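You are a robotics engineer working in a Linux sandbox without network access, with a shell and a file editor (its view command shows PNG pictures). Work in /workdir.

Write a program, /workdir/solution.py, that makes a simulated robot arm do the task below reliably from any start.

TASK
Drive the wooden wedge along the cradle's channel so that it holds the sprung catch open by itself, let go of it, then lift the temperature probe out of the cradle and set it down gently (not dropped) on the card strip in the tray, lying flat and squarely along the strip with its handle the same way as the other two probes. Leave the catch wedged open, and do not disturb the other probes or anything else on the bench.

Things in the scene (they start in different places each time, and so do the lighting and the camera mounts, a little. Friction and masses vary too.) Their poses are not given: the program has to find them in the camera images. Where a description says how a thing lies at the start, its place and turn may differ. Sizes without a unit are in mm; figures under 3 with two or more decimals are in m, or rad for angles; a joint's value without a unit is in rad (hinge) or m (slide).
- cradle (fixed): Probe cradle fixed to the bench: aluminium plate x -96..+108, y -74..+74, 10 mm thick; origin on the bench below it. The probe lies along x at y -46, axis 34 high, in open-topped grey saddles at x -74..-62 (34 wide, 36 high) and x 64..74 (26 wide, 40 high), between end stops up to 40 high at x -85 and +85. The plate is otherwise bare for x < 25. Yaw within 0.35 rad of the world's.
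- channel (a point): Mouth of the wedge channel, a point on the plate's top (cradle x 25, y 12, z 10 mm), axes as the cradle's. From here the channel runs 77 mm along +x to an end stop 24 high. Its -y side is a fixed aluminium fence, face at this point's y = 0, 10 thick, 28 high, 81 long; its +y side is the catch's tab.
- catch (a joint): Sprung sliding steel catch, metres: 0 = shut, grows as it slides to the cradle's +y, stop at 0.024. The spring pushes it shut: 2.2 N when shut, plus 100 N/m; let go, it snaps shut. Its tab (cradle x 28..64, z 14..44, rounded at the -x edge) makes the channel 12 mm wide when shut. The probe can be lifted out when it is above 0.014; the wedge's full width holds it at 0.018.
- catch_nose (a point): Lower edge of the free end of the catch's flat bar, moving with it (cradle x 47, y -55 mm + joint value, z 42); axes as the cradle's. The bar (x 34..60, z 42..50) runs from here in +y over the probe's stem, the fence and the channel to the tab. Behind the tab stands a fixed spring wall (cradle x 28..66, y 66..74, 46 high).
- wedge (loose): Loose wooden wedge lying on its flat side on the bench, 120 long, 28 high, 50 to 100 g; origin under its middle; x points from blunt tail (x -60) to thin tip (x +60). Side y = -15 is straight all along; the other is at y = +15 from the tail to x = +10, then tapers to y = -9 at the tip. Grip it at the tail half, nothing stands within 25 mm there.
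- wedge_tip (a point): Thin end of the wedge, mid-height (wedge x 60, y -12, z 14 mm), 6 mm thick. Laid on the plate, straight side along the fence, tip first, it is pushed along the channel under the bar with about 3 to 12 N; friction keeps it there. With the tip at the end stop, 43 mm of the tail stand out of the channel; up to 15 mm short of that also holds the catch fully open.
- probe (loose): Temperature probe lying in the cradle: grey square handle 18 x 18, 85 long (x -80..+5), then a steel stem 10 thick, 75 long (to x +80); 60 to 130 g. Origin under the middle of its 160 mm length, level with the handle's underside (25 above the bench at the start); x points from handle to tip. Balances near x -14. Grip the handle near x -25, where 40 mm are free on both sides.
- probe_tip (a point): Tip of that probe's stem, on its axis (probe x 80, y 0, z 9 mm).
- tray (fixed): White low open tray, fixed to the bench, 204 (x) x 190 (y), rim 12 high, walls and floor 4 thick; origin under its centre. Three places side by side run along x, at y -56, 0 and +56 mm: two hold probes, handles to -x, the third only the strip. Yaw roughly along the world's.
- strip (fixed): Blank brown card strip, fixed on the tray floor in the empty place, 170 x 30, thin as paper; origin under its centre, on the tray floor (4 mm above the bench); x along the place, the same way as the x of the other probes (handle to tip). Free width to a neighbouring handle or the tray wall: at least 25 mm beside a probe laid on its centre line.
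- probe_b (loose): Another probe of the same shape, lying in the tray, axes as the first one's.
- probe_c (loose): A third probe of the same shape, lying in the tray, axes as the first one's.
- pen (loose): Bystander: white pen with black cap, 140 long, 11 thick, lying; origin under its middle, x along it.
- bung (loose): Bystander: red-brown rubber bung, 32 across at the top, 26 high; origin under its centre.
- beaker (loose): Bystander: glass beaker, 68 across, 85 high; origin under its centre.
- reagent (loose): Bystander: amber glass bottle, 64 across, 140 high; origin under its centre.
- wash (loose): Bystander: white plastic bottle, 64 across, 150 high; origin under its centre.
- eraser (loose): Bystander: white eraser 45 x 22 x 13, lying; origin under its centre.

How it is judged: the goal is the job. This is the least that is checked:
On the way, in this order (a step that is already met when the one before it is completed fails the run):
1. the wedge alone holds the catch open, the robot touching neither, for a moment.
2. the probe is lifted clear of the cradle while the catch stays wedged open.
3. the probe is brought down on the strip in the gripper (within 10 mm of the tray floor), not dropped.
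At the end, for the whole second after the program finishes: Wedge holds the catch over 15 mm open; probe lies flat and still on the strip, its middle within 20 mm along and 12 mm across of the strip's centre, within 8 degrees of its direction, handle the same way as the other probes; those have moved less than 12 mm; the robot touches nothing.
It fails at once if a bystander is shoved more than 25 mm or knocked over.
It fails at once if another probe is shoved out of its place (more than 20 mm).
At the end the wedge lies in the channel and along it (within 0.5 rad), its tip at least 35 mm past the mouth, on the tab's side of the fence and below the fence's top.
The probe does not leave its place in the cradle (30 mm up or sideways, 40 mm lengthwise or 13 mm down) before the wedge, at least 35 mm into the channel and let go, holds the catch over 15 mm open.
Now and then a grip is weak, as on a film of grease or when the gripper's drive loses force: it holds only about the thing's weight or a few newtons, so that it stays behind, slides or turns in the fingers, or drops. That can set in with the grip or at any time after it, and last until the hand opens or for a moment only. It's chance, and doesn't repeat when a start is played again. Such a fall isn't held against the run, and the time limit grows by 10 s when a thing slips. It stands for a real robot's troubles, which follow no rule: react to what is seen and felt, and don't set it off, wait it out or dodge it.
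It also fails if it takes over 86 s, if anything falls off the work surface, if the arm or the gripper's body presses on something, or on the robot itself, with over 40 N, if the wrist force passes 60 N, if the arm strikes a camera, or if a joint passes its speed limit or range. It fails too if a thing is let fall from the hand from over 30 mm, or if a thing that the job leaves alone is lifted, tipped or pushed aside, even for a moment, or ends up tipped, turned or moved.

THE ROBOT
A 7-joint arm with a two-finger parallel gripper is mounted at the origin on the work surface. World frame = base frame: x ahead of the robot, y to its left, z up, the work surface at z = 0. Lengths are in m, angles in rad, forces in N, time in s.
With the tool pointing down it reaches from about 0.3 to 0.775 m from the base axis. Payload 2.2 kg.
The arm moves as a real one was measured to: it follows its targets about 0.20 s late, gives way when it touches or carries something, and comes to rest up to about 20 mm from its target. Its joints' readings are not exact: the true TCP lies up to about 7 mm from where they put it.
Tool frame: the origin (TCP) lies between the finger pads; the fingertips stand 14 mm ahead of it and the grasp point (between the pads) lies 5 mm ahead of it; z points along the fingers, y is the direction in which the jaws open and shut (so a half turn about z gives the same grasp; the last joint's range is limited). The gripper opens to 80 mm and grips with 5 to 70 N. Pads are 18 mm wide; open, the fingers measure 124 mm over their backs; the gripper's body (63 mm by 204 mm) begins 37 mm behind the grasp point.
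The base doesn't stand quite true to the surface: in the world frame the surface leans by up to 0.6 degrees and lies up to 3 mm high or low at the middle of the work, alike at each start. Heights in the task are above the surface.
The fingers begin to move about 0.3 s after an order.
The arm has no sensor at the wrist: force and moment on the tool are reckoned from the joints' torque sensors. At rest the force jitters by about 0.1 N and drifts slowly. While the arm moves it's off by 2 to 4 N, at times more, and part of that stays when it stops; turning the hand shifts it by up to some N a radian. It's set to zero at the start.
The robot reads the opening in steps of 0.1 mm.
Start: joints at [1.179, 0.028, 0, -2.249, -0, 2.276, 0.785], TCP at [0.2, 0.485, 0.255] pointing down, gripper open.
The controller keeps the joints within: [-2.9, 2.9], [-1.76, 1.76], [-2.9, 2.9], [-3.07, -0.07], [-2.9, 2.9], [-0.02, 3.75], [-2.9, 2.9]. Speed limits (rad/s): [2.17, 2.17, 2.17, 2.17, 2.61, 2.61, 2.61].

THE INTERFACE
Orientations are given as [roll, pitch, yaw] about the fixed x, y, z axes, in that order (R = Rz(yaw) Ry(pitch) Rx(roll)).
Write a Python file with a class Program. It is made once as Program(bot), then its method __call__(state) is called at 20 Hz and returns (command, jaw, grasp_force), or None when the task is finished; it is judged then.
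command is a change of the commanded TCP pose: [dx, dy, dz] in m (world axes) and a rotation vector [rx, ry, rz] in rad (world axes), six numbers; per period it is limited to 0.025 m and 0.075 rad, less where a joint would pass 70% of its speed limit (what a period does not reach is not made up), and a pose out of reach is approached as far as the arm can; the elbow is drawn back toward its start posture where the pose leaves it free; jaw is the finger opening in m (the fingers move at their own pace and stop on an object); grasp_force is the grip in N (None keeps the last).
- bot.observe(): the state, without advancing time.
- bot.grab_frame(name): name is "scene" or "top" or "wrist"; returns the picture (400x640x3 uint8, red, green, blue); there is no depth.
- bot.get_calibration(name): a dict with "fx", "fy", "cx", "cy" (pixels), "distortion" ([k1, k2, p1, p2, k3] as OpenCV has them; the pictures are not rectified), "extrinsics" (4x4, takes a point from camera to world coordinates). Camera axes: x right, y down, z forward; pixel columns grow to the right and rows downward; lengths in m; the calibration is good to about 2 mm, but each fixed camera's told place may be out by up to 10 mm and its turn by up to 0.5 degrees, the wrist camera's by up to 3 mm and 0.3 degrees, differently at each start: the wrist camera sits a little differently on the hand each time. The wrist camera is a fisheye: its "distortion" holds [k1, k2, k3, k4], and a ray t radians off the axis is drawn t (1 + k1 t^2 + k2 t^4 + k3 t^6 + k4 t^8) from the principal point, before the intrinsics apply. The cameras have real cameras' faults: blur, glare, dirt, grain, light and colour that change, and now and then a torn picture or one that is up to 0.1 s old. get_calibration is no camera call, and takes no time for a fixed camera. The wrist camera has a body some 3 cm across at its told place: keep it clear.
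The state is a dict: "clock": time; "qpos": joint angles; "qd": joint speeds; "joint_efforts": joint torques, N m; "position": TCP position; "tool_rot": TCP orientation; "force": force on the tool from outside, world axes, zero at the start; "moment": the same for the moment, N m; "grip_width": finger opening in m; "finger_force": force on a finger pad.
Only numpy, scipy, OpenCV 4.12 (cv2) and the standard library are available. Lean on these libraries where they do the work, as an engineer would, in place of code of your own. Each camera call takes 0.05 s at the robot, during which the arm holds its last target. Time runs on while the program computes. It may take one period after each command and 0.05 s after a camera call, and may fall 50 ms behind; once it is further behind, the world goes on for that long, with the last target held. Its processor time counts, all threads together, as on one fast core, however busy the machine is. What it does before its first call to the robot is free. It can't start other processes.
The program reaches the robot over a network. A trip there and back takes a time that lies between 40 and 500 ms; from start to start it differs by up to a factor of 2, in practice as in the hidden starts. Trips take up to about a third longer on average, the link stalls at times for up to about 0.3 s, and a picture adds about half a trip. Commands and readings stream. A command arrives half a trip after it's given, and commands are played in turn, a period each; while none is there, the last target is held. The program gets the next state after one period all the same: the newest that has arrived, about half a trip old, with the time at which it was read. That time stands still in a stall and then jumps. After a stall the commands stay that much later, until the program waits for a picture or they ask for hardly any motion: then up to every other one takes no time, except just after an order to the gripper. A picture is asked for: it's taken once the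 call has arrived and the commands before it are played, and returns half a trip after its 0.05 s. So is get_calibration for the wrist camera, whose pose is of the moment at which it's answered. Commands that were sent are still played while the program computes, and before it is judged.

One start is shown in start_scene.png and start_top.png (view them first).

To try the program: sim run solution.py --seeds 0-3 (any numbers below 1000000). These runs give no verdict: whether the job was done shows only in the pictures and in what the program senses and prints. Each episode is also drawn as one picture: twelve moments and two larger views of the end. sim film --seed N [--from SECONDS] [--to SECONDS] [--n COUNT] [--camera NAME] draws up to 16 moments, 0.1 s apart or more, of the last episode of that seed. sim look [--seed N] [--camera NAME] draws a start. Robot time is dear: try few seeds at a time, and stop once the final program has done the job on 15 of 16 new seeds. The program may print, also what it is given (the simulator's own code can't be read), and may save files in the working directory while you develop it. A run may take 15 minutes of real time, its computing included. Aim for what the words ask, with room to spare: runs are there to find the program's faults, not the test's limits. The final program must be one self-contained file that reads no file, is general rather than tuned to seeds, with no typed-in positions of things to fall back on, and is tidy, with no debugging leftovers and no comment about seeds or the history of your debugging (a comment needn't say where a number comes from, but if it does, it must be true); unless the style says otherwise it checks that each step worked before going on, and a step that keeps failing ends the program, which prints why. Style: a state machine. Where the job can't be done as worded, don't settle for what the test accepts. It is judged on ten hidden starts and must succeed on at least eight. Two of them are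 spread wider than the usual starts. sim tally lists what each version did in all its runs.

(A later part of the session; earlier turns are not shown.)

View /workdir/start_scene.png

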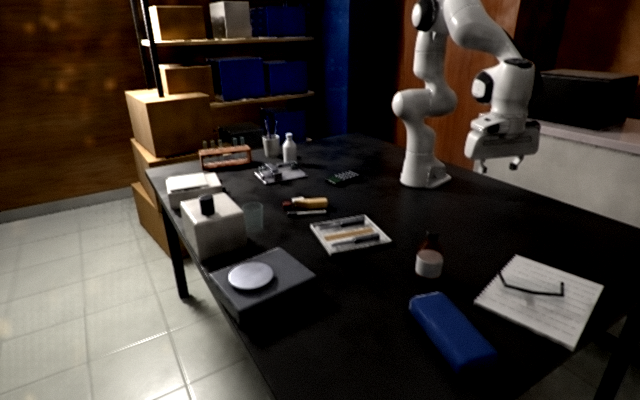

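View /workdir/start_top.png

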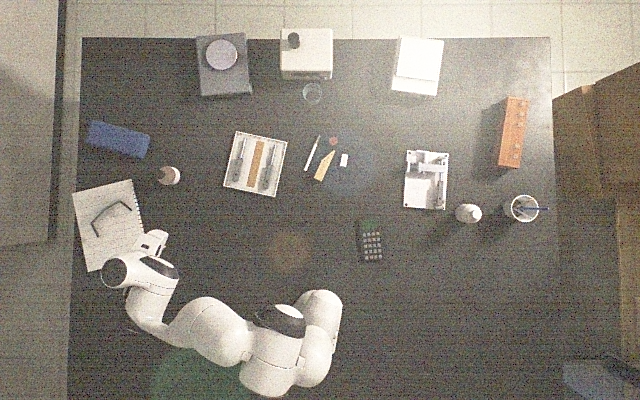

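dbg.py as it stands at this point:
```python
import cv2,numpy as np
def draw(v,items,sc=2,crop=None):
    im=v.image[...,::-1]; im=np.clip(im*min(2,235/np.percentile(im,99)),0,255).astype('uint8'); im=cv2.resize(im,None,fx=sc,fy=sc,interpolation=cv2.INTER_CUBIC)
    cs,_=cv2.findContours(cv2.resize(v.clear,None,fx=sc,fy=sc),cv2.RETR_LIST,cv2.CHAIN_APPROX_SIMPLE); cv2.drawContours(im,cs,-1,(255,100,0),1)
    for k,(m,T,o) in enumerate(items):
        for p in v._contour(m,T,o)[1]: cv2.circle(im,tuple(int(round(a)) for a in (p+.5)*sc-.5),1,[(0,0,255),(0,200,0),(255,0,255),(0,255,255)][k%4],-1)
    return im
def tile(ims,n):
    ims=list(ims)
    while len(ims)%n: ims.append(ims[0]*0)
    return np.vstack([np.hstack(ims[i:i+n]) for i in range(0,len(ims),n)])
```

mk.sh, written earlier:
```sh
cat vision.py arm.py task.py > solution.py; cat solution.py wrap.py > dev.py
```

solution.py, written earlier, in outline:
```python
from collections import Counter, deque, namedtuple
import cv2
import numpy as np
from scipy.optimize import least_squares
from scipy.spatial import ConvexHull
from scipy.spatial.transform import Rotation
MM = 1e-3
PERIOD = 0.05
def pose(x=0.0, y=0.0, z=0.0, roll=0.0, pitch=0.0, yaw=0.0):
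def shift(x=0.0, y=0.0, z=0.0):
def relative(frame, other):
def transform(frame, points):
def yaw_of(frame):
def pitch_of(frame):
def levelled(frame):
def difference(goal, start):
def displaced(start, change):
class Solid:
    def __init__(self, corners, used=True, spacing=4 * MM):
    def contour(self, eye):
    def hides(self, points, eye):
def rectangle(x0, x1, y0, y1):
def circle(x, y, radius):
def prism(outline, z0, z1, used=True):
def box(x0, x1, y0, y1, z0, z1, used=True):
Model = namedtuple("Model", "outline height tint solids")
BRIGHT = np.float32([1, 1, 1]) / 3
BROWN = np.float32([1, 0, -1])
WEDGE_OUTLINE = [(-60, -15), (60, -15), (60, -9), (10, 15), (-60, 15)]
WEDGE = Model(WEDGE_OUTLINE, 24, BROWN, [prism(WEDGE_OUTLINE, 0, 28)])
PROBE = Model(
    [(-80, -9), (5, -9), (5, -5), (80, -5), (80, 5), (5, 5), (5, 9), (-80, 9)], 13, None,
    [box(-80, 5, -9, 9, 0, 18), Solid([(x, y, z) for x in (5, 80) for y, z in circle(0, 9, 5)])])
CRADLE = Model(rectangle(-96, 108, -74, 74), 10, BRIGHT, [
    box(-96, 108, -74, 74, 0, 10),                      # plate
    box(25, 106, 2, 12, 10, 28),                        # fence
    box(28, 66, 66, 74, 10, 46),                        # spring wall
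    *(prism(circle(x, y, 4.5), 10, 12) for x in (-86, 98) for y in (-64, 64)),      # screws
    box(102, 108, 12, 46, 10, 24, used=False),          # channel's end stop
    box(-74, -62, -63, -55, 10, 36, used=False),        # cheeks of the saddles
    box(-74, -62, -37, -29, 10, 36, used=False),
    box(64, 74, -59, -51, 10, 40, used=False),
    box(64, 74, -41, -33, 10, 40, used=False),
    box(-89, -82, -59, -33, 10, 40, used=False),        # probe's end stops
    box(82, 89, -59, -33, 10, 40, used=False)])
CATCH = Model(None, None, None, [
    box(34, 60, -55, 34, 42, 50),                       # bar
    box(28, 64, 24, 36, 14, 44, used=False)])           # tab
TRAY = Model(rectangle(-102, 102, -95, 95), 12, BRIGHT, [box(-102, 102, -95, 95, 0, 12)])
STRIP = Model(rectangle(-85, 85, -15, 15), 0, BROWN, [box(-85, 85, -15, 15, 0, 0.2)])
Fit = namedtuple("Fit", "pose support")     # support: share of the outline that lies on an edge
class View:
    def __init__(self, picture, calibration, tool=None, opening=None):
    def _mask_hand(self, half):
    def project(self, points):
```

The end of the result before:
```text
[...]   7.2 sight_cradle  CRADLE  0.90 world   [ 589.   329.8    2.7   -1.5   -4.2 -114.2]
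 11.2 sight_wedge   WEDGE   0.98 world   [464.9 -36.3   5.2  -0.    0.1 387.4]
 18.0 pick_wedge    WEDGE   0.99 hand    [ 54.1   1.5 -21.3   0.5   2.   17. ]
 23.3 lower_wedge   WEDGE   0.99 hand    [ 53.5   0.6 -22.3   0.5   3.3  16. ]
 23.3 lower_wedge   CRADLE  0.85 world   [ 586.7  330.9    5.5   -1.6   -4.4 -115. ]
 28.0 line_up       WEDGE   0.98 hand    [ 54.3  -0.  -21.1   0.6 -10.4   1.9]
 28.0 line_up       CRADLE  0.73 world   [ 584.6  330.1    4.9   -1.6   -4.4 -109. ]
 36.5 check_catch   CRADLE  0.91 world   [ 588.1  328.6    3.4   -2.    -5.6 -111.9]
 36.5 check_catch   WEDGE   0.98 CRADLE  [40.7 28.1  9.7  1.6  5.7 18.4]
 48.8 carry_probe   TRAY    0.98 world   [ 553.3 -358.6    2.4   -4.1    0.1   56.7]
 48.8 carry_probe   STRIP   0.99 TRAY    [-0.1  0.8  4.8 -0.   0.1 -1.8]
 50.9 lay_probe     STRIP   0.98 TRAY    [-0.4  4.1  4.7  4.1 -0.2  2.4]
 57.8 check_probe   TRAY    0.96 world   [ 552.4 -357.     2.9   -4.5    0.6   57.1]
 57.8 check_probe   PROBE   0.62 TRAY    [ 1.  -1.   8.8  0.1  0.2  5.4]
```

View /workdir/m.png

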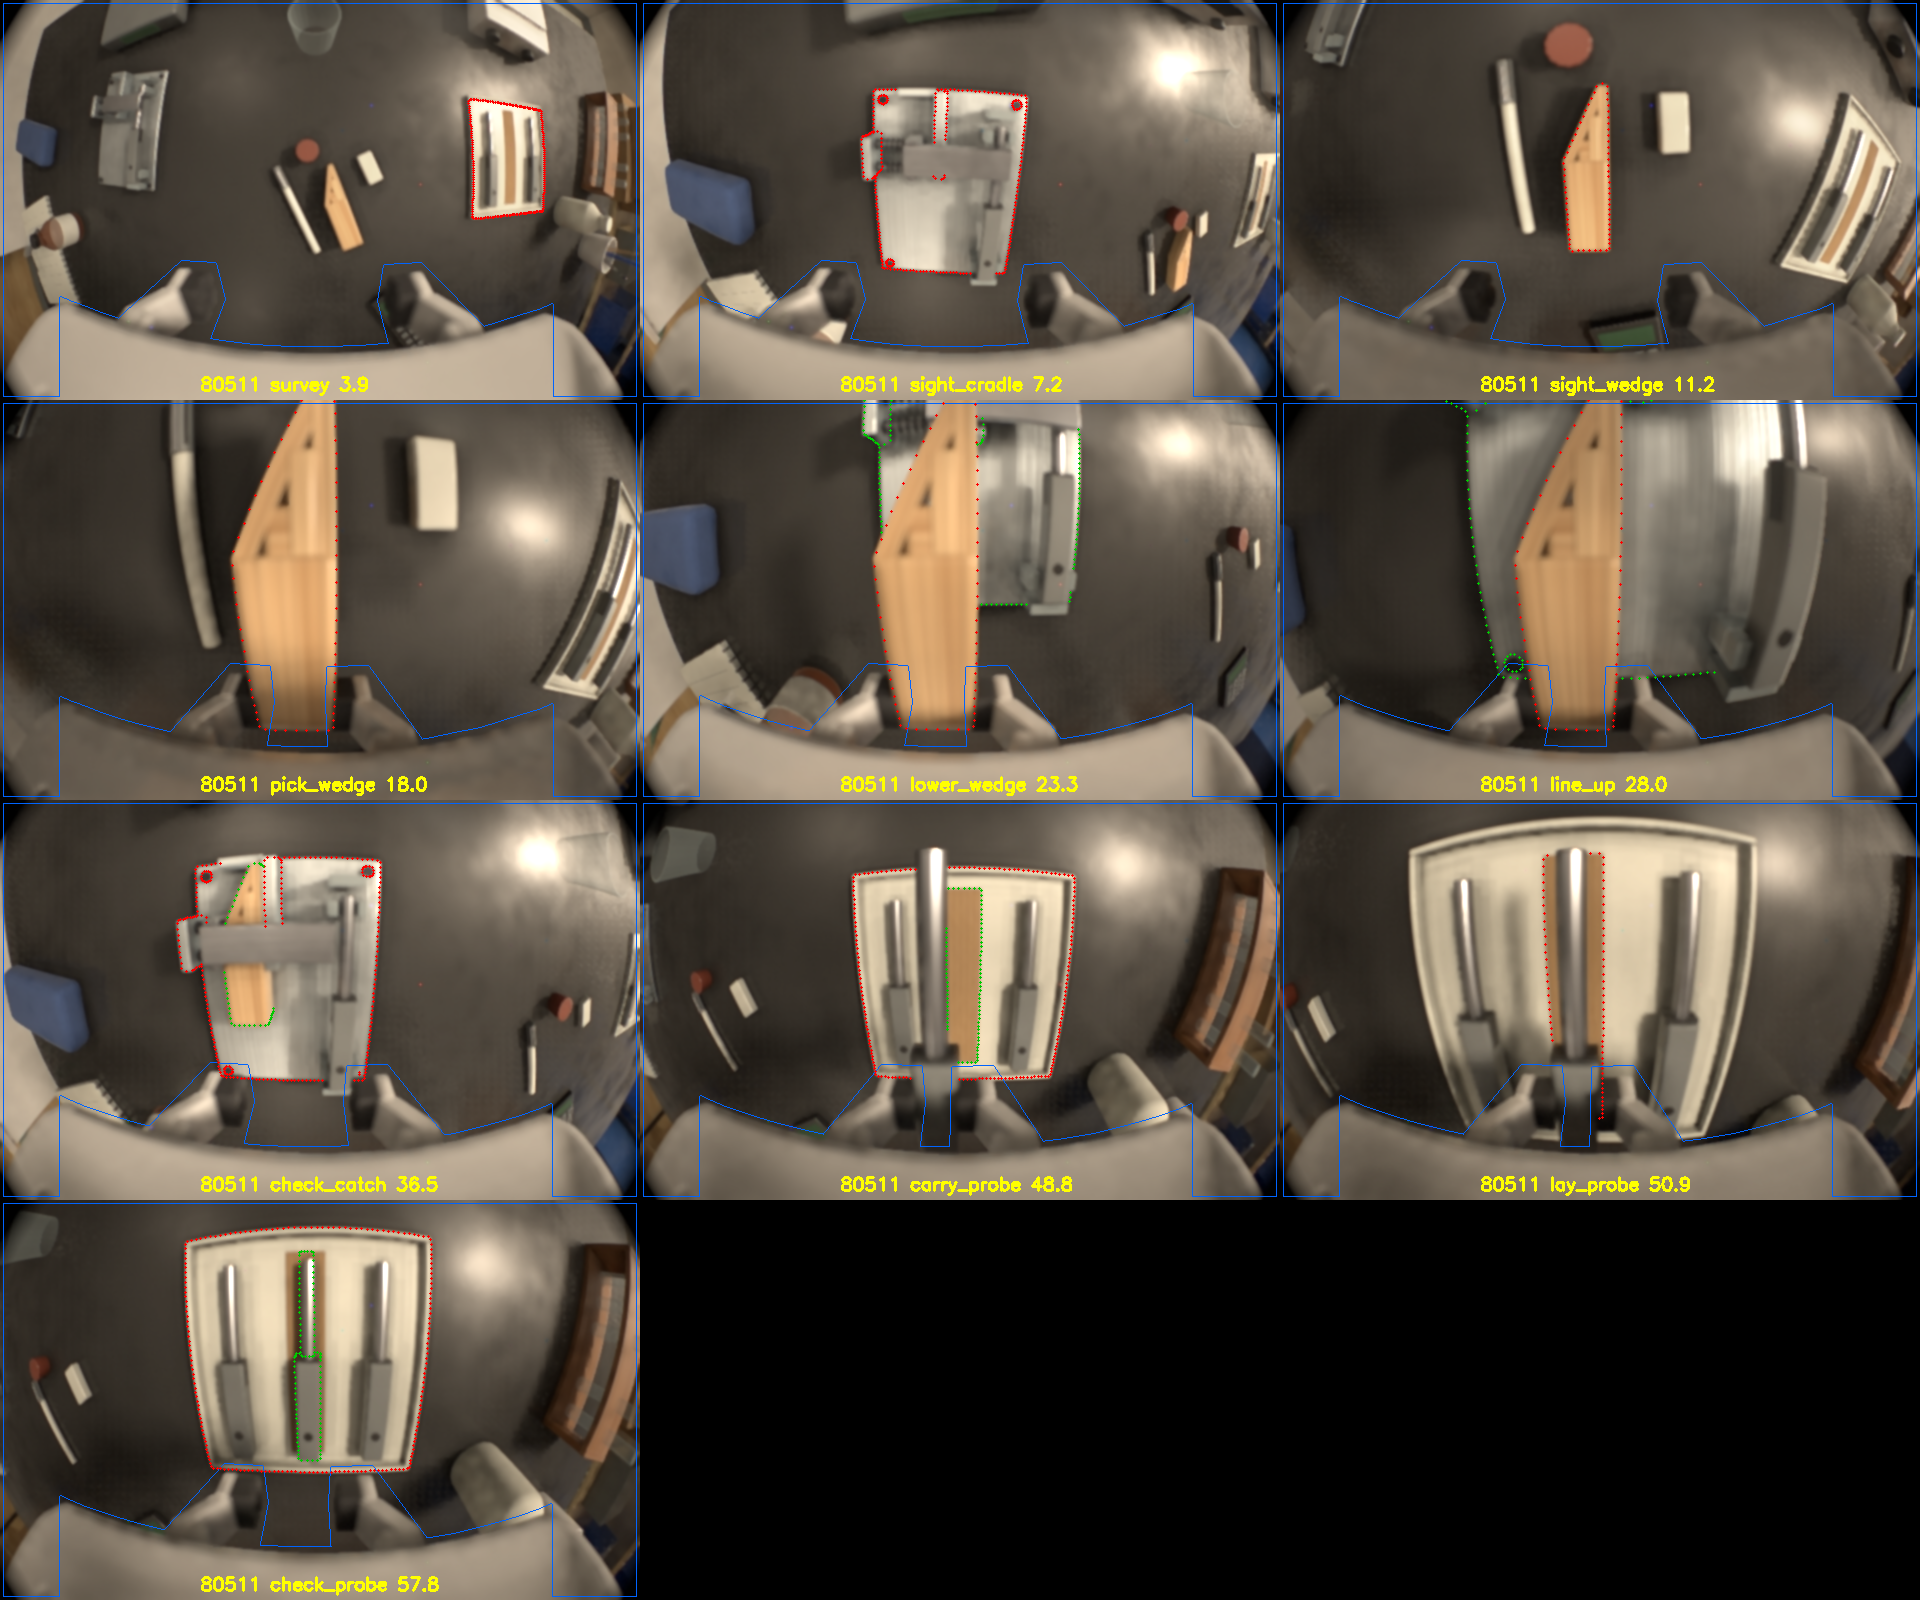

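```bash
cd /workdir; sed -n '/the things$/,/ vision$/p;/ the job$/,$p' solution.py | head -c 29000; awk 'length>110' solution.py; wc -l solution.py
```

```text
# ---------------------------------------------------------------- the things

# outline (mm, anticlockwise) at `height` (mm) serves the search, solids serve the fit.
# tint: the mix of red, green and blue in which the thing outshines its surroundings, if any.
Model = namedtuple("Model", "outline height tint solids")
BRIGHT = np.float32([1, 1, 1]) / 3
BROWN = np.float32([1, 0, -1])

WEDGE_OUTLINE = [(-60, -15), (60, -15), (60, -9), (10, 15), (-60, 15)]
WEDGE = Model(WEDGE_OUTLINE, 24, BROWN, [prism(WEDGE_OUTLINE, 0, 28)])
PROBE = Model(
    [(-80, -9), (5, -9), (5, -5), (80, -5), (80, 5), (5, 5), (5, 9), (-80, 9)], 13, None,
    [box(-80, 5, -9, 9, 0, 18), Solid([(x, y, z) for x in (5, 80) for y, z in circle(0, 9, 5)])])
CRADLE = Model(rectangle(-96, 108, -74, 74), 10, BRIGHT, [
    box(-96, 108, -74, 74, 0, 10),                      # plate
    box(25, 106, 2, 12, 10, 28),                        # fence
    box(28, 66, 66, 74, 10, 46),                        # spring wall
    *(prism(circle(x, y, 4.5), 10, 12) for x in (-86, 98) for y in (-64, 64)),      # screws
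    box(102, 108, 12, 46, 10, 24, used=False),          # channel's end stop
    box(-74, -62, -63, -55, 10, 36, used=False),        # cheeks of the saddles
    box(-74, -62, -37, -29, 10, 36, used=False),
    box(64, 74, -59, -51, 10, 40, used=False),
    box(64, 74, -41, -33, 10, 40, used=False),
    box(-89, -82, -59, -33, 10, 40, used=False),        # probe's end stops
    box(82, 89, -59, -33, 10, 40, used=False)])
CATCH = Model(None, None, None, [
    box(34, 60, -55, 34, 42, 50),                       # bar
    box(28, 64, 24, 36, 14, 44, used=False)])           # tab
TRAY = Model(rectangle(-102, 102, -95, 95), 12, BRIGHT, [box(-102, 102, -95, 95, 0, 12)])
STRIP = Model(rectangle(-85, 85, -15, 15), 0, BROWN, [box(-85, 85, -15, 15, 0, 0.2)])


# ---------------------------------------------------------------- vision
# ---------------------------------------------------------------- the job

DOWN = pose(roll=np.pi)                     # turns a thing's axes into the tool's
REACH = 0.28, 0.8
WRIST_TURN = 2.0                            # how far the hand can turn from pointing outward
TRAVEL_HEIGHT = 0.19                        # a carried thing clears the tallest bystander
SEARCH_HEIGHT = 0.25
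DRIVE_SPEED = 0.026
PRESS_FORCE = 2.0                           # keeps the wedge on the plate while it is driven
GRIP_FORCE = 65.0
PIVOT_FORCE = 10.0                          # lets a thing turn between the pads
TIP_FIRST = 0.01                            # rad; keeps the wedge's tip down, below the bar
PITCH_NOISE = 0.06                          # rad; the least swing of the wedge that can be seen
OVERLOAD = 35.0
MAX_TRIES = 4

# How a thing is gripped: the tool's pose in the thing's frame, its width, the opening around it.
Grip = namedtuple("Grip", "model tool width opening")
WEDGE_GRIP = Grip(WEDGE, shift(-36, 0, 20) @ DOWN, 30 * MM, 48 * MM)
PROBE_GRIP = Grip(PROBE, shift(-20, 0, 18) @ DOWN, 18 * MM, 34 * MM)

# Poses in the cradle's frame.
PROBE_SEAT = shift(0, -46, 25)
WEDGE_AT_MOUTH = shift(-44, 30.3, 10)       # tip just short of the middle of the shut channel
WEDGE_HOME = shift(40, 27.5, 10)            # along the fence, tip just short of the end stop
CATCH_OPEN = shift(y=18)
# Poses in the tray's frame.
PLACES = [shift(0, y, 4) for y in (-56, 0, 56)]

# Freedom of a fit, along and about the thing's axes.
LYING = np.array([0.01, 0.01, 0.004, 0.004, 0.004, 0.1])
KNOWN = np.array([0.002, 0.002, 0.002, 0.002, 0.002, 0.01])
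HELD = np.array([0.008, 0.003, 0.004, 0.001, 0.001, 0.03])
SWUNG = np.array([0.008, 0.003, 0.006, 0.001, 0.1, 0.03])
FALLEN = np.array([0.01, 0.01, 0.015, 0.03, 0.1, 0.1])


class StepFailed(Exception):
    """A step's check failed: why, and the state from which to try again."""

    def __init__(self, why, resume):
        super().__init__(why)
        self.resume = resume


def best(fits):
    return max(fits, key=lambda fit: fit.support)


def at_height(frame, z):
    return pose(z=z - frame[2, 3]) @ frame


def above(thing):
    """The tool's pose for a close picture of a long thing, whichever way that points."""
    return pose(*thing[:3, 3], yaw=np.arctan(np.tan(yaw_of(thing)))) @ shift(-33, 0, 125) @ DOWN


def strip_place(view, tray):
    """The pose of the tray's brownest place."""
    line = np.linspace((-0.05, 0, 0), (0.07, 0, 0), 30)[None]
    return max((tray @ place for place in PLACES),
               key=lambda place: np.median(view.sample(view.project(transform(place, line)))[0] @ BROWN))


class Program:
    """Each state is a generator of commands that returns the next state or raises StepFailed."""

    def __init__(self, bot):
        self.bot = bot
        asked = bot.observe()["clock"]
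        self.lens = bot.get_calibration("wrist")
        self.top = View(bot.grab_frame("top"), bot.get_calibration("top"))
        state = bot.observe()
        self.arm = Arm(state, np.clip((state["clock"] - asked - 0.05) / 2, 0.05, 0.6))
        self.mount = relative(self.arm.tool, self.lens["extrinsics"])
        self.cradle = self.tray = self.strip = self.wedge = self.probe = None    # latest known poses
        self.overview = None        # the bench before anything was moved
        self.held = None            # the gripped thing's pose in the tool's frame
        self.commands = self.run()

    def __call__(self, state):
        self.arm.sense(state)
        if np.linalg.norm(self.arm.force) > OVERLOAD:
            print("giving up: the hand presses too hard on something")
            return None
        return next(self.commands, None)

    def run(self):
        state, failures = self.survey, Counter()
        while state:
            try:
                state = yield from state()
            except StepFailed as failure:
                failures[state] += 1
                if failure.resume is None or failures[state] >= MAX_TRIES:
                    print(f"giving up in {state.__name__}: {failure}")
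                    return
                print(f"{state.__name__}: {failure}; going back to {failure.resume.__name__}")
                state = failure.resume
        print("done: the catch is wedged open and the probe lies on the strip")

    # ---- actions shared by the states

    def look(self):
        """A wrist picture, taken once the arm is still."""
        arm = self.arm
        yield from arm.hold(arm.trip + 0.1)
        yield from arm.settle(6 * MM, patience=1.0)
        picture = self.bot.grab_frame("wrist")
        arm.sense(self.bot.observe())
        return View(picture, {**self.lens, "extrinsics": arm.tool @ self.mount}, arm.tool, arm.opening)

    def travel(self, goal, until=lambda: False):
        """Move to `goal`, over the bystanders unless it is close by."""
        start, way = self.arm.reference, [goal]
        if np.linalg.norm(difference(goal, start)[:2]) > 0.12:
            way = [at_height(end, TRAVEL_HEIGHT) for end in (start, goal) if end[2, 3] < TRAVEL_HEIGHT] + way
        for point in way:
            if not (yield from self.arm.move(point, until=until)):
                return

    def empty(self):
        return self.arm.opening < 3 * MM

    def on_surface(self, place):
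        """The pose `place`, put level on the plate, tray floor or bench that is under it."""
        for fixture, model, floor in ((self.cradle, CRADLE, 10 * MM), (self.tray, TRAY, 4 * MM)):
            spot = relative(fixture, place)[:2, 3] / MM
            if cv2.pointPolygonTest(np.float32(model.outline), tuple(spot), False) > 0:
                return at_height(levelled(place), fixture[2, 3] + floor)
        return at_height(levelled(place), self.cradle[2, 3])

    def take(self, grip, place, resume):
        """Come down on a thing and close the fingers on it."""
        arm, goal = self.arm, levelled(place @ grip.tool @ DOWN) @ DOWN
        if abs(np.arctan2(goal[1, 3], goal[0, 3]) - yaw_of(place)) > WRIST_TURN:
            raise StepFailed("it lies turned beyond the wrist's range", None)
        arm.jaw, arm.grip = grip.opening, GRIP_FORCE
        yield from arm.move(shift(z=35) @ goal)
        if not (yield from arm.settle(3 * MM)) and np.linalg.norm(arm.error() * LEVER) > 8 * MM:
            raise StepFailed("the hand did not get above the thing", resume)
        unloaded = arm.steady_force[2]
        yield from arm.move(goal, 0.045, lambda: arm.force[2] - unloaded > 7)
        yield from arm.settle(1.5 * MM, patience=1.3)
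        if arm.tool[2, 3] - goal[2, 3] > 6 * MM:
            yield from arm.move(shift(z=50) @ goal)
            raise StepFailed("the fingers came down on something", resume)
        yield from arm.set_jaw(0.0)
        width = arm.opening
        if abs(width - grip.width) > 1.5 * MM:
            yield from self.let_go(grip)
            raise StepFailed(f"the fingers closed to {width / MM:.0f} mm, not {grip.width / MM:.0f}", resume)
        yield from arm.relax(goal[:3, 1])
        self.held = relative(arm.tool, place)
        self.held[1, 3] = 0.0

    def let_go(self, grip):
        yield from self.arm.set_jaw(grip.opening)
        yield from self.arm.move(shift(z=45) @ self.arm.reference, 0.06)

    def check_hold(self, view):
        """Measure how the wedge sits in the fingers; returns whether it can be driven home so."""
        if self.empty():
            return False
        expected = view.tool @ self.held
        fit = view.fit(WEDGE, expected, SWUNG, reaches=(14, 8, 4, 3))
        if fit.support < 0.85:
            slips = [shift(z=5) @ pose(pitch=-swing) @ shift(z=-5) for swing in np.arange(0.2, 1.7, 0.2)]
            other = best(view.fit(WEDGE, view.tool @ slip @ self.held, SWUNG, reaches=(20, 10, 4, 3))
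                         for slip in slips + [shift(z=8), shift(z=16)])
            if other.support > fit.support + 0.1:
                fit = other
        if fit.support < 0.55:
            return False
        if abs(pitch_of(relative(expected, fit.pose))) < PITCH_NOISE:
            unswung = displaced(expected, difference(fit.pose, expected) * (1, 1, 1, 0, 0, 0))
            fit = view.fit(WEDGE, unswung, HELD)
        self.held = relative(view.tool, fit.pose)
        x, _, z = np.linalg.inv(self.held)[:3, 3] / MM
        return -55 < x < -25 and 14 < z < 31 and abs(pitch_of(DOWN @ self.held)) < 0.12

    def set_down(self, grip, place, force):
        """Lay the gripped thing flat at `place`; returns whether it was felt to arrive.

        `force` is the grip for the last millimetres: a light one lets the thing turn to lie flat.
        """
        arm, swing = self.arm, pitch_of(DOWN @ self.held)
        hanging = swing > 0.55                      # a lesser swing is undone by tilting the hand
        tip = shift(x=np.max(grip.model.outline))

        def hand(angle):
            return levelled(place) @ tip @ pose(pitch=angle) @ np.linalg.inv(self.held @ tip)

        yield from arm.move(shift(z=7) @ hand(swing if hanging else TIP_FIRST), 0.07)
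        yield from arm.settle(1.5 * MM, patience=1.3)
        arm.grip = force
        if self.empty() or not (yield from arm.touch_down(30 * MM)):
            return False
        if hanging:     # it stands on its tip: let it turn in the fingers while the tail comes down
            for angle in np.linspace(swing, 0, 40):
                yield arm.track(pose(*difference(hand(angle), arm.reference)[:3]) @ arm.reference, (UP,))
            yield from arm.hold(arm.trip + 0.4, (UP,))
        return not self.empty()

    def refit_cradle(self, view, catch, wedge):
        """Update the cradle's pose, since the arm's errors change from place to place."""
        hiding = [(PROBE, self.cradle @ PROBE_SEAT), (CATCH, self.cradle @ catch), (WEDGE, wedge)]
        fit = view.fit(CRADLE, self.cradle, KNOWN, hiding)
        if fit.support > 0.4:
            self.cradle = fit.pose

    def sight_both(self):
        """Measure the gripped wedge and the cradle in one picture; returns whether the hold is good."""
        for _ in range(2):
            view = yield from self.look()
            good = self.check_hold(view)
            self.wedge = view.tool @ self.held
            if self.empty():
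                raise StepFailed("the wedge fell", self.find_wedge)
            if good:
                self.refit_cradle(view, np.eye(4), self.wedge)
                return True
        return False

    def locate_wedge(self, view, distance):
        hiding = [(CRADLE, self.cradle), (CATCH, self.cradle @ CATCH_OPEN)]
        guesses = [self.wedge, *view.search(WEDGE, self.on_surface(self.wedge), distance, np.pi, 4)]
        return best(view.fit(WEDGE, self.on_surface(guess), LYING, hiding) for guess in guesses)

    def fit_probe(self, view, guess, freedom):
        """Fit the probe; look-alikes whose "handle" is not an even grey are marked down."""
        fit = view.fit(PROBE, guess, freedom, reaches=(7, 4, 3, 3))
        patch = level_grid(-0.074, 0, -0.03, 0.031, 17 * MM, 3 * MM)
        colours = view.sample(view.project(transform(fit.pose, patch)))[0]
        top = colours[np.abs(patch[..., 1]) < 7 * MM]
        handle, white = np.median(top, axis=0), max(np.median(colours, axis=0), key=min)
        in_tray = np.all(np.abs(relative(self.tray, fit.pose)[:2, 3]) < 0.095)
        if (handle / (white + 1)) @ BROWN > 0.15 or (in_tray and handle.sum() > 0.93 * white.sum()):
            return Fit(fit.pose, 0.0)
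        dark, light = np.percentile(top @ BRIGHT, (12, 88))
        return Fit(fit.pose, fit.support * min(1.0, 1.2 * dark / (light + 1)))

    def wedge_in_channel(self):
        x, y, _ = relative(self.cradle, self.wedge @ shift(60, -12))[:3, 3] / MM
        return 27 < x < 110 and 10 < y < 28 and abs(yaw_of(relative(self.cradle, self.wedge))) < 0.3

    # ---- states

    def survey(self):
        """Find tray, strip, cradle and wedge roughly, from the top camera and a high wrist view."""
        yield from self.arm.move(pose(np.mean(REACH) - 0.07, 0, 0.3, np.pi, -0.25), 0.3)
        view = self.overview = yield from self.look()
        grid = level_grid(0.15, REACH[1] + 0.12, -0.7, 0.7, 0.0, 4 * MM)
        radius = np.linalg.norm(grid, axis=2)
        vacant = (radius > REACH[0]) & (radius < REACH[1])
        found = []
        for name, model, span in (("tray", TRAY, 0.7), ("cradle", CRADLE, 0.56), ("wedge", WEDGE, np.pi)):
            yaws = np.arange(-span, span + 0.01, 0.07)
            from_top = [cv2.dilate(s, np.ones((11, 11))) for s in self.top.match(model, grid, yaws)]
            scores = (view.match(model, grid, yaws) + from_top) * vacant
            if scores.max() < 0.75:
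                self.top = View(self.bot.grab_frame("top"), self.bot.get_calibration("top"))
                raise StepFailed(f"the {name} is not to be seen", self.survey)
            found.append(next(best_matches(scores, grid, yaws, 1)))
            inside = transform(np.linalg.inv(found[-1]), grid)[..., :2] / MM
            vacant &= np.any(np.abs(inside) > np.max(model.outline, axis=0) + 10, axis=2)
        tray, self.cradle, self.wedge = found
        self.tray = view.fit(TRAY, tray, LYING, reaches=(5, 3, 3)).pose
        self.strip = strip_place(view, self.tray)
        return self.sight_cradle

    def sight_cradle(self):
        yield from self.travel(levelled(self.cradle) @ shift(15, 0, 190) @ DOWN)
        view = yield from self.look()
        guesses = view.search(CRADLE, self.cradle, 0.05, 0.2, 2)
        fit = best(view.fit(CRADLE, guess, LYING, [(CATCH, guess), (PROBE, guess @ PROBE_SEAT)], (6, 3, 3))
                   for guess in guesses)
        if fit.support < 0.45:
            raise StepFailed("the cradle's edges are unclear", self.sight_cradle)
        self.cradle = fit.pose
        return self.sight_wedge

    def find_wedge(self):
        """Look widely for a wedge that is not where it was."""
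        self.arm.jaw = 0.08
        yield from self.travel(pose(*self.wedge[:2, 3], SEARCH_HEIGHT) @ DOWN)
        fit = self.locate_wedge((yield from self.look()), 0.22)
        if fit.support < 0.5:
            raise StepFailed("no wedge is seen lying flat", self.find_wedge)
        self.wedge = fit.pose
        return self.sight_wedge

    def sight_wedge(self):
        """Measure the wedge's pose from just above it."""
        yield from self.travel(above(self.wedge))
        fit = self.locate_wedge((yield from self.look()), 0.05)
        if fit.support < 0.65:
            raise StepFailed("the wedge is not lying flat where it was expected", self.find_wedge)
        self.wedge = fit.pose
        return self.regrip_wedge if self.wedge_in_channel() else self.pick_wedge

    def pick_wedge(self):
        """Grip the wedge, raise it a little and see that it came along."""
        yield from self.take(WEDGE_GRIP, self.wedge, self.sight_wedge)
        lying = self.arm.reference
        yield from self.arm.move(shift(z=32) @ lying, 0.06)
        view = yield from self.look()
        if not self.check_hold(view):
            if not self.empty():
                yield from self.arm.move(lying, 0.04)
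                yield from self.arm.hold(0.3)
            yield from self.let_go(WEDGE_GRIP)
            raise StepFailed("the wedge slipped", self.sight_wedge)
        # The fingers centre the wedge, so a sideways offset is an error of the camera's mount.
        correction = pose(y=-np.clip(np.linalg.inv(self.held)[1, 3], -4 * MM, 4 * MM))
        self.mount, self.held = correction @ self.mount, correction @ self.held
        self.cradle = self.cradle @ DOWN @ correction @ DOWN
        return self.carry_wedge

    def carry_wedge(self):
        """Bring the wedge over the plate, high enough to clear it even if it hangs tip down."""
        goal = shift(z=95) @ levelled(self.cradle @ WEDGE_AT_MOUTH) @ WEDGE_GRIP.tool
        yield from self.travel(goal, self.empty)
        self.wedge = self.arm.last_hold @ self.held
        if self.empty():
            raise StepFailed("the wedge fell", self.find_wedge)
        return self.lower_wedge

    def lower_wedge(self):
        """Check the hold and bring the wedge down on the plate, before the channel's mouth."""
        if not (yield from self.sight_both()):
            self.wedge = self.cradle @ shift(x=-8) @ WEDGE_AT_MOUTH
            yield from self.set_down(WEDGE_GRIP, self.wedge, PIVOT_FORCE)
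            yield from self.let_go(WEDGE_GRIP)
            raise StepFailed("the wedge shifted in the fingers", self.sight_wedge)
        if not (yield from self.set_down(WEDGE_GRIP, self.cradle @ WEDGE_AT_MOUTH, GRIP_FORCE)):
            yield from self.arm.move(shift(z=45) @ self.arm.reference, 0.06)
            raise StepFailed("the wedge was not felt to reach the plate", self.lower_wedge)
        return self.line_up

    def line_up(self):
        """Aim the tip at the middle of the mouth, seeing both in one picture."""
        if not (yield from self.sight_both()) or abs(pitch_of(self.wedge)) > 0.06:
            yield from self.let_go(WEDGE_GRIP)
            raise StepFailed("the wedge shifted in the fingers", self.sight_wedge)
        miss = relative(self.cradle @ WEDGE_AT_MOUTH, self.wedge @ shift(x=60))[1, 3]
        if abs(miss) > 0.7 * MM:
            across = self.cradle[:3, 1]
            miss += difference(self.arm.reference, self.arm.tool)[:3] @ across
            yield from self.arm.move(pose(*across * -miss) @ self.arm.reference, 0.01)
            yield from self.arm.hold(0.3, (UP,))
        return self.drive_wedge

    def regrip_wedge(self):
        """Take hold again of a wedge that is only part of the way in."""
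        yield from self.take(WEDGE_GRIP, self.wedge, self.sight_wedge)
        return self.drive_wedge

    def drive_wedge(self):
        """Push the wedge along the channel, with as much thrust as it needs, and let go."""
        arm, along = self.arm, self.cradle[:3, 0]
        start, unloaded = arm.reference, arm.steady_force @ along
        stroke = difference(self.cradle @ WEDGE_HOME, start @ self.held)[:3]
        stroke[2] = along[2] * (stroke @ along)
        count = round(np.linalg.norm(stroke) / DRIVE_SPEED / PERIOD) + 1
        thrust = 0.0
        for i in range(count + round(2.5 / PERIOD)):
            thrust = np.clip(thrust + 1000 * PERIOD * (arm.error()[:3] @ along) * arm.fresh, 0, 18)
            arm.push = thrust * along - PRESS_FORCE * UP
            yield arm.track(pose(*stroke * min(1, i / count) ** 1.4) @ start, (along, UP))
            left = (stroke - difference(arm.tool, start)[:3]) @ along
            load, at_mouth = unloaded - arm.force @ along, left > 60 * MM
            slid = arm.opening < WEDGE_GRIP.width - 2 * MM
            if left < 4 * MM or slid or load > (10 if at_mouth else 24):
                break
        yield from arm.relax(along)
        if at_mouth and not slid:
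            yield from arm.move(pose(*along * (left - 88 * MM)) @ arm.reference, 0.04)
            yield from arm.move(shift(z=12) @ arm.reference, 0.04)
            raise StepFailed("the tip caught at the channel's mouth", self.lower_wedge)
        self.wedge = arm.tool @ self.held
        yield from self.let_go(WEDGE_GRIP)
        return self.check_catch

    def check_catch(self):
        """With the hand away, see that the wedge is home, where its full width holds the catch."""
        yield from self.travel(levelled(self.cradle) @ shift(0, -20, 140) @ DOWN)
        view = yield from self.look()
        self.refit_cradle(view, CATCH_OPEN, self.wedge)
        wedge = self.locate_wedge(view, 0.1)
        if wedge.support < 0.5:
            raise StepFailed("the wedge is not seen on the cradle", self.sight_wedge)
        self.wedge = wedge.pose
        if not self.wedge_in_channel():
            raise StepFailed("the wedge is not in the channel", self.sight_wedge)
        short = relative(self.wedge, self.cradle @ WEDGE_HOME)[0, 3]
        if short > 9 * MM:
            raise StepFailed(f"the wedge is {short / MM:.0f} mm short of home", self.regrip_wedge)
        self.probe = self.cradle @ PROBE_SEAT
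        return self.pick_probe

    def find_probe(self):
        """Look widely for a fallen probe: a match that was not there in the overview."""
        self.arm.jaw = 0.08
        yield from self.travel(pose(*self.probe[:2, 3], SEARCH_HEIGHT) @ DOWN)
        view = yield from self.look()
        fits = []
        for guess in view.search(PROBE, self.on_surface(self.probe), 0.2, np.pi, 20):
            now = self.fit_probe(view, self.on_surface(guess), FALLEN)
            on_cradle = np.linalg.norm(difference(now.pose, self.cradle @ PROBE_SEAT)[:2]) < 0.02
            before = 0.3 if on_cradle else self.overview.fit(PROBE, now.pose, KNOWN, reaches=(3,)).support
            fits.append(Fit(now.pose, now.support - 0.7 * before))
        if best(fits).support < 0.25:
            raise StepFailed("the probe is not to be seen", self.find_probe)
        self.probe = best(fits).pose
        return self.sight_probe

    def sight_probe(self):
        """Measure the pose of a probe that has slipped, from just above it."""
        yield from self.travel(above(self.probe))
        view = yield from self.look()
        guesses = [self.probe, *view.search(PROBE, self.probe, 0.035, 0.7, 4)]
        fit = best(self.fit_probe(view, guess, FALLEN) for guess in guesses)
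        if fit.support < 0.4:
            raise StepFailed("the probe is not where it was expected", self.find_probe)
        # One picture gives the height poorly, so the likely resting places are preferred.
        seat, flat = self.cradle @ PROBE_SEAT, self.on_surface(fit.pose)
        if np.all(np.abs(difference(fit.pose, seat)) < (0.008, 0.008, 0.01, 0.2, 0.12, 0.07)):
            self.probe = seat
        else:
            self.probe = flat if fit.pose[2, 3] < flat[2, 3] + 13 * MM else levelled(fit.pose)
        return self.pick_probe

    def pick_probe(self):
        """Grip the probe's handle and lift it straight out."""
        arm = self.arm
        yield from self.take(PROBE_GRIP, self.probe, self.sight_probe)
        lying, unloaded = arm.reference, arm.steady_force[2]

        def snagged():
            return unloaded - arm.force[2] > 10

        free = yield from arm.move(shift(z=35) @ lying, 0.03, lambda: snagged() or self.empty())
        if free:
            yield from arm.hold(arm.trip + 0.2)
        if self.empty():
            yield from self.let_go(PROBE_GRIP)
            raise StepFailed("the probe stayed behind", self.sight_probe)
        if not free or snagged():
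            yield from arm.move(lying, 0.04)
            yield from self.let_go(PROBE_GRIP)
            raise StepFailed("something holds the probe down", self.check_catch)
        return self.carry_probe

    def carry_probe(self):
        """Bring the probe over the tray and find the strip there."""
        yield from self.travel(levelled(self.strip) @ shift(0, 22, 160) @ DOWN, self.empty)
        view = None if self.empty() else (yield from self.look())
        self.probe = self.arm.last_hold @ self.held
        if self.empty():
            raise StepFailed("the probe fell", self.find_probe)
        hiding = [(PROBE, self.probe)]
        guesses = [self.tray, *view.search(TRAY, self.tray, 0.04, 0.15, 1)]
        tray = best(view.fit(TRAY, guess, LYING, hiding, (16, 10, 6, 3)) for guess in guesses)
        strip = view.fit(STRIP, strip_place(view, tray.pose), KNOWN, hiding, (6, 3))
        if tray.support < 0.4 or strip.support < 0.4:
            raise StepFailed("the strip in the tray is unclear", self.carry_probe)
        self.tray, self.strip = tray.pose, levelled(strip.pose)
        return self.lay_probe

    def lay_probe(self):
        """Line the probe up with the strip from close by, bring it down by feel and let go."""
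        arm = self.arm
        yield from arm.move(shift(z=40) @ self.strip @ PROBE_GRIP.tool, 0.12, self.empty)
        view = yield from self.look()
        close = view.fit(STRIP, self.strip, KNOWN, [(PROBE, view.tool @ self.held)], (18, 10, 4, 3))
        if close.support > 0.5:
            self.strip = self.strip @ pose(y=relative(self.strip, close.pose)[1, 3])
        self.probe = self.strip
        if self.empty() or not (yield from self.set_down(PROBE_GRIP, self.strip, PIVOT_FORCE)):
            arm.grip = GRIP_FORCE
            yield from arm.move(shift(z=45) @ arm.reference, 0.06)
            raise StepFailed("the probe did not reach the strip in the hand",
                             self.find_probe if self.empty() else self.carry_probe)
        yield from self.let_go(PROBE_GRIP)
        return self.check_probe

    def check_probe(self):
        """See that the probe lies squarely on the strip."""
        yield from self.travel(above(self.strip))
        view = yield from self.look()
        tray = view.fit(TRAY, self.tray, KNOWN, reaches=(16, 10, 6, 3)).pose
        strip = min((tray @ place for place in PLACES), key=lambda at: abs(relative(at, self.strip)[1, 3]))
        fit = view.fit(PROBE, strip, LYING, reaches=(7, 4, 3, 3))
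        if fit.support < 0.5:
            fit = best([fit] + [self.fit_probe(view, guess, LYING)
                                for guess in view.search(PROBE, strip, 0.03, 0.4, 3)])
        if fit.support < 0.35:
            raise StepFailed("the probe is not seen on the strip", self.check_probe)
        self.probe, off = self.on_surface(fit.pose), relative(strip, fit.pose)
        if abs(off[0, 3]) > 14 * MM or abs(off[1, 3]) > 9 * MM or abs(yaw_of(off)) > np.radians(5):
            raise StepFailed("the probe lies askew", self.pick_probe)
        return None
        goal = displaced(self.reference, np.r_[axis * (difference(self.tool, self.reference)[:3] @ axis), 0, 0, 0])
958 solution.py
```

```bash
cd /workdir; python3 - <<'E'
import re
def rep(a,b):
    global s
    assert a in s,a
    s=s.replace(a,b)
s=open('task.py').read()
s,n=re.subn(r"        yield from self.travel\((.*)\)\n        view = yield from self.look\(\)\n",r"        view = yield from self.look_from(\1)\n",s);print(n)
rep("""        yield from self.travel(pose(*self.wedge[:2, 3], SEARCH_HEIGHT) @ DOWN)
        fit = self.locate_wedge((yield from self.look()), 0.22)""","""        view = yield from self.look_from(pose(*self.wedge[:2, 3], SEARCH_HEIGHT) @ DOWN)
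        fit = self.locate_wedge(view, 0.22)""")
rep("    def empty(self):",'''    def look_from(self, viewpoint):
        yield from self.travel(self.aside @ viewpoint)
        return (yield from self.look())

    def empty(self):''')
rep("MAX_TRIES = 4\n","\n# Each further try of a state looks from another side, since glare moves with the viewpoint.\nASIDE = [shift(), shift(-50, 0, 25), shift(25, 50, 45), shift(25, -50, 45)]\nMAX_TRIES = len(ASIDE)\n")
rep("        while state:\n","        while state:\n            self.aside = ASIDE[failures[state]]\n")
rep("        self.commands = self.run()","        self.aside = ASIDE[0]\n        self.commands = self.run()")
rep("self.arm.move(pose(np.mean(REACH)","self.arm.move(self.aside @ pose(np.mean(REACH)")
rep("""                self.top = View(self.bot.grab_frame("top"), self.bot.get_calibration("top"))\n""","")
rep("self.travel(levelled(self.strip)","self.travel(self.aside @ levelled(self.strip)")
rep("np.max(grid.model.outline))","max(x for x, _ in grid.model.outline))")
rep("abs(pitch_of(self.wedge)) > 0.06","abs(pitch_of(self.wedge)) > PITCH_NOISE")
rep("    def sight_cradle(self):\n",'    def sight_cradle(self):\n        """Measure the cradle\'s pose from above, while nothing in the hand hides it."""\n')
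rep("""        self.probe = self.cradle @ PROBE_SEAT
""","""        print(f"the wedge is home, within {abs(short) / MM:.1f} mm")
        self.probe = self.cradle @ PROBE_SEAT
""")
rep("""        if abs(off[0, 3]) > 14 * MM or abs(off[1, 3]) > 9 * MM or abs(yaw_of(off)) > np.radians(5):
""","""        along, across, turn = *np.abs(off[:2, 3]) / MM, abs(np.degrees(yaw_of(off)))
        print(f"the probe is off by {along:.0f} mm along, {across:.0f} mm across and {turn:.1f} degrees")
        if along > 14 or across > 9 or turn > 5:
""")
rep("OVERLOAD = 35.0","OVERLOAD = 35.0                             # force on the tool that ends the program")
open('task.py','w').write(s)
s=open('arm.py').read()
rep("goal = displaced(self.reference, np.r_[axis * (difference(self.tool, self.reference)[:3] @ axis), 0, 0, 0])","goal = pose(*axis * (difference(self.tool, self.reference)[:3] @ axis)) @ self.reference")
open('arm.py','w').write(s)
E
sh mk.sh; cat > ends.py <<'E'
import sys,re,cv2,numpy as np
from dbg import tile
ims=[]
for f in re.findall(r'/workdir/pics/film\S+',open('o.txt').read()):
    im=cv2.imread(f)[675:];a=np.hstack([im[:330,80:520],cv2.resize(im[110:310,690:1110],None,fx=1.65,fy=1.65,interpolation=cv2.INTER_CUBIC)]);cv2.putText(a,f[-8:-4],(5,20),0,.7,(0,255,255),2);ims.append(a)
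cv2.imwrite('m.png',tile(ims,1))
E
sim run solution.py --seeds 100-103 | tee o.txt | grep -v -e drawn -e printed; python3 ends.py
```

View /workdir/m.png

```text
5
seed 100: ran (57.05 s, 0.8 s of it while the program computed)
  peaks (forces smoothed over 0.04 s; joint_speed as a share of its limit): {'wrist_N': 4.72, 'joint_speed': 0.41}
    done: the catch is wedged open and the probe lies on the strip
seed 101: ran (53.47 s, 0.74 s of it while the program computed)
  peaks (forces smoothed over 0.04 s; joint_speed as a share of its limit): {'wrist_N': 5.5, 'joint_speed': 0.37}
    done: the catch is wedged open and the probe lies on the strip
seed 102: ran (55.61 s, 0.96 s of it while the program computed)
  peaks (forces smoothed over 0.04 s; joint_speed as a share of its limit): {'wrist_N': 5.4, 'joint_speed': 0.36}
    done: the catch is wedged open and the probe lies on the strip
seed 103: ran (55.94 s, 0.72 s of it while the program computed)
  peaks (forces smoothed over 0.04 s; joint_speed as a share of its limit): {'wrist_N': 7.73, 'joint_speed': 0.46}
    done: the catch is wedged open and the probe lies on the strip
4 run
Traceback (most recent call last):
  File "<stdin>", line 22, in <module>
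  File "<stdin>", line 4, in rep
AssertionError: np.max(grid.model.outline))
```

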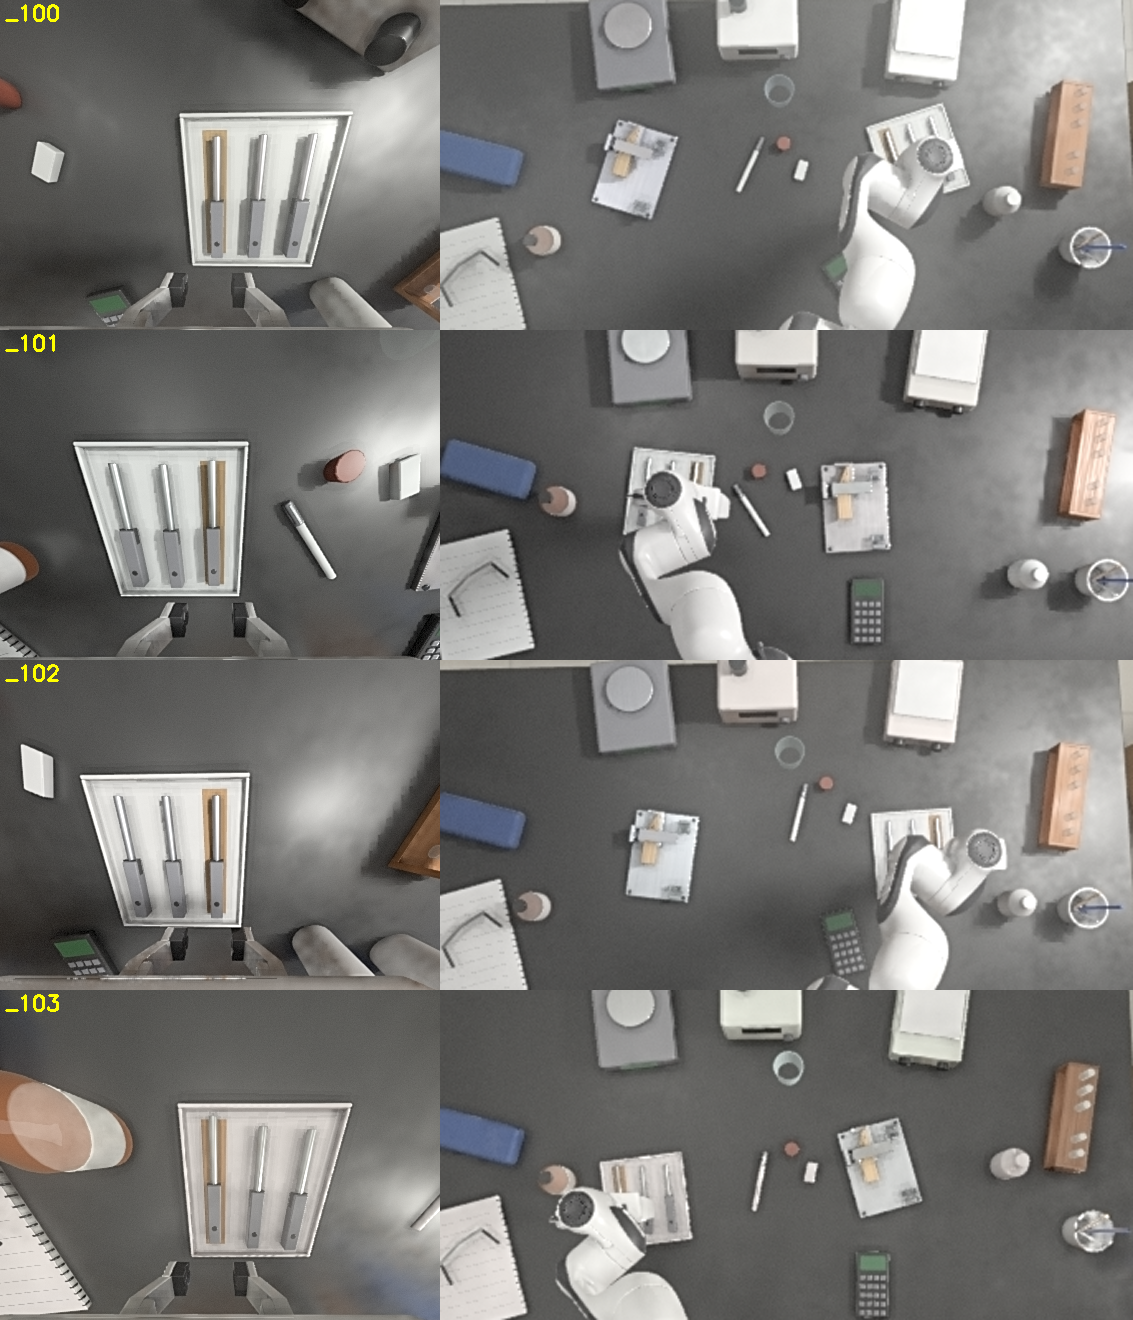

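```bash
cd /workdir; python3 - <<'E' && sh mk.sh
import re
def rep(a,b):
    global s
    assert a in s,a
    s=s.replace(a,b)
s=open('task.py').read()
s,n=re.subn(r"        yield from self.travel\((.*)\)\n        view = yield from self.look\(\)\n",r"        view = yield from self.look_from(\1)\n",s);print(n)
rep("""        yield from self.travel(pose(*self.wedge[:2, 3], SEARCH_HEIGHT) @ DOWN)
        fit = self.locate_wedge((yield from self.look()), 0.22)""","""        view = yield from self.look_from(pose(*self.wedge[:2, 3], SEARCH_HEIGHT) @ DOWN)
        fit = self.locate_wedge(view, 0.22)""")
rep("""        yield from self.travel(above(self.wedge))
        fit = self.locate_wedge((yield from self.look()), 0.05)""","""        view = yield from self.look_from(above(self.wedge))
        fit = self.locate_wedge(view, 0.05)""")
rep("    def empty(self):",'''    def look_from(self, viewpoint):
        yield from self.travel(self.aside @ viewpoint)
        return (yield from self.look())

    def empty(self):''')
rep("MAX_TRIES = 4\n","\n# Each further try of a state looks from another side, since glare moves with the viewpoint.\nASIDE = [shift(), shift(-50, 0, 25), shift(25, 50, 45), shift(25, -50, 45)]\nMAX_TRIES = len(ASIDE)\n")
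rep("        while state:\n","        while state:\n            self.aside = ASIDE[failures[state]]\n")
rep("        self.commands = self.run()","        self.aside = ASIDE[0]\n        self.commands = self.run()")
rep("self.arm.move(pose(np.mean(REACH)","self.arm.move(self.aside @ pose(np.mean(REACH)")
rep("""                self.top = View(self.bot.grab_frame("top"), self.bot.get_calibration("top"))\n""","")
rep("self.travel(levelled(self.strip)","self.travel(self.aside @ levelled(self.strip)")
rep("np.max(grip.model.outline))","max(x for x, _ in grip.model.outline))")
rep("abs(pitch_of(self.wedge)) > 0.06","abs(pitch_of(self.wedge)) > PITCH_NOISE")
rep("    def sight_cradle(self):\n",'    def sight_cradle(self):\n        """Measure the cradle\'s pose from above, while nothing in the hand hides it."""\n')
rep("""        self.probe = self.cradle @ PROBE_SEAT
""","""        print(f"the wedge is home, within {abs(short) / MM:.1f} mm")
        self.probe = self.cradle @ PROBE_SEAT
""")
rep("""        if abs(off[0, 3]) > 14 * MM or abs(off[1, 3]) > 9 * MM or abs(yaw_of(off)) > np.radians(5):
""","""        along, across, turn = *np.abs(off[:2, 3]) / MM, abs(np.degrees(yaw_of(off)))
        print(f"the probe is off by {along:.0f} mm along, {across:.0f} mm across and {turn:.1f} degrees")
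        if along > 14 or across > 9 or turn > 5:
""")
rep("OVERLOAD = 35.0","OVERLOAD = 35.0                             # force on the tool that ends the program")
open('task.py','w').write(s)
s=open('arm.py').read()
rep("goal = displaced(self.reference, np.r_[axis * (difference(self.tool, self.reference)[:3] @ axis), 0, 0, 0])","goal = pose(*axis * (difference(self.tool, self.reference)[:3] @ axis)) @ self.reference")
open('arm.py','w').write(s)
E
grep -c look_from solution.py; cp $(sim film --seed 103 --from 45 --to 55 --n 12 --camera scene | grep -o '/work\S*') m.png
```

View /workdir/m.png

```text
5
8
```

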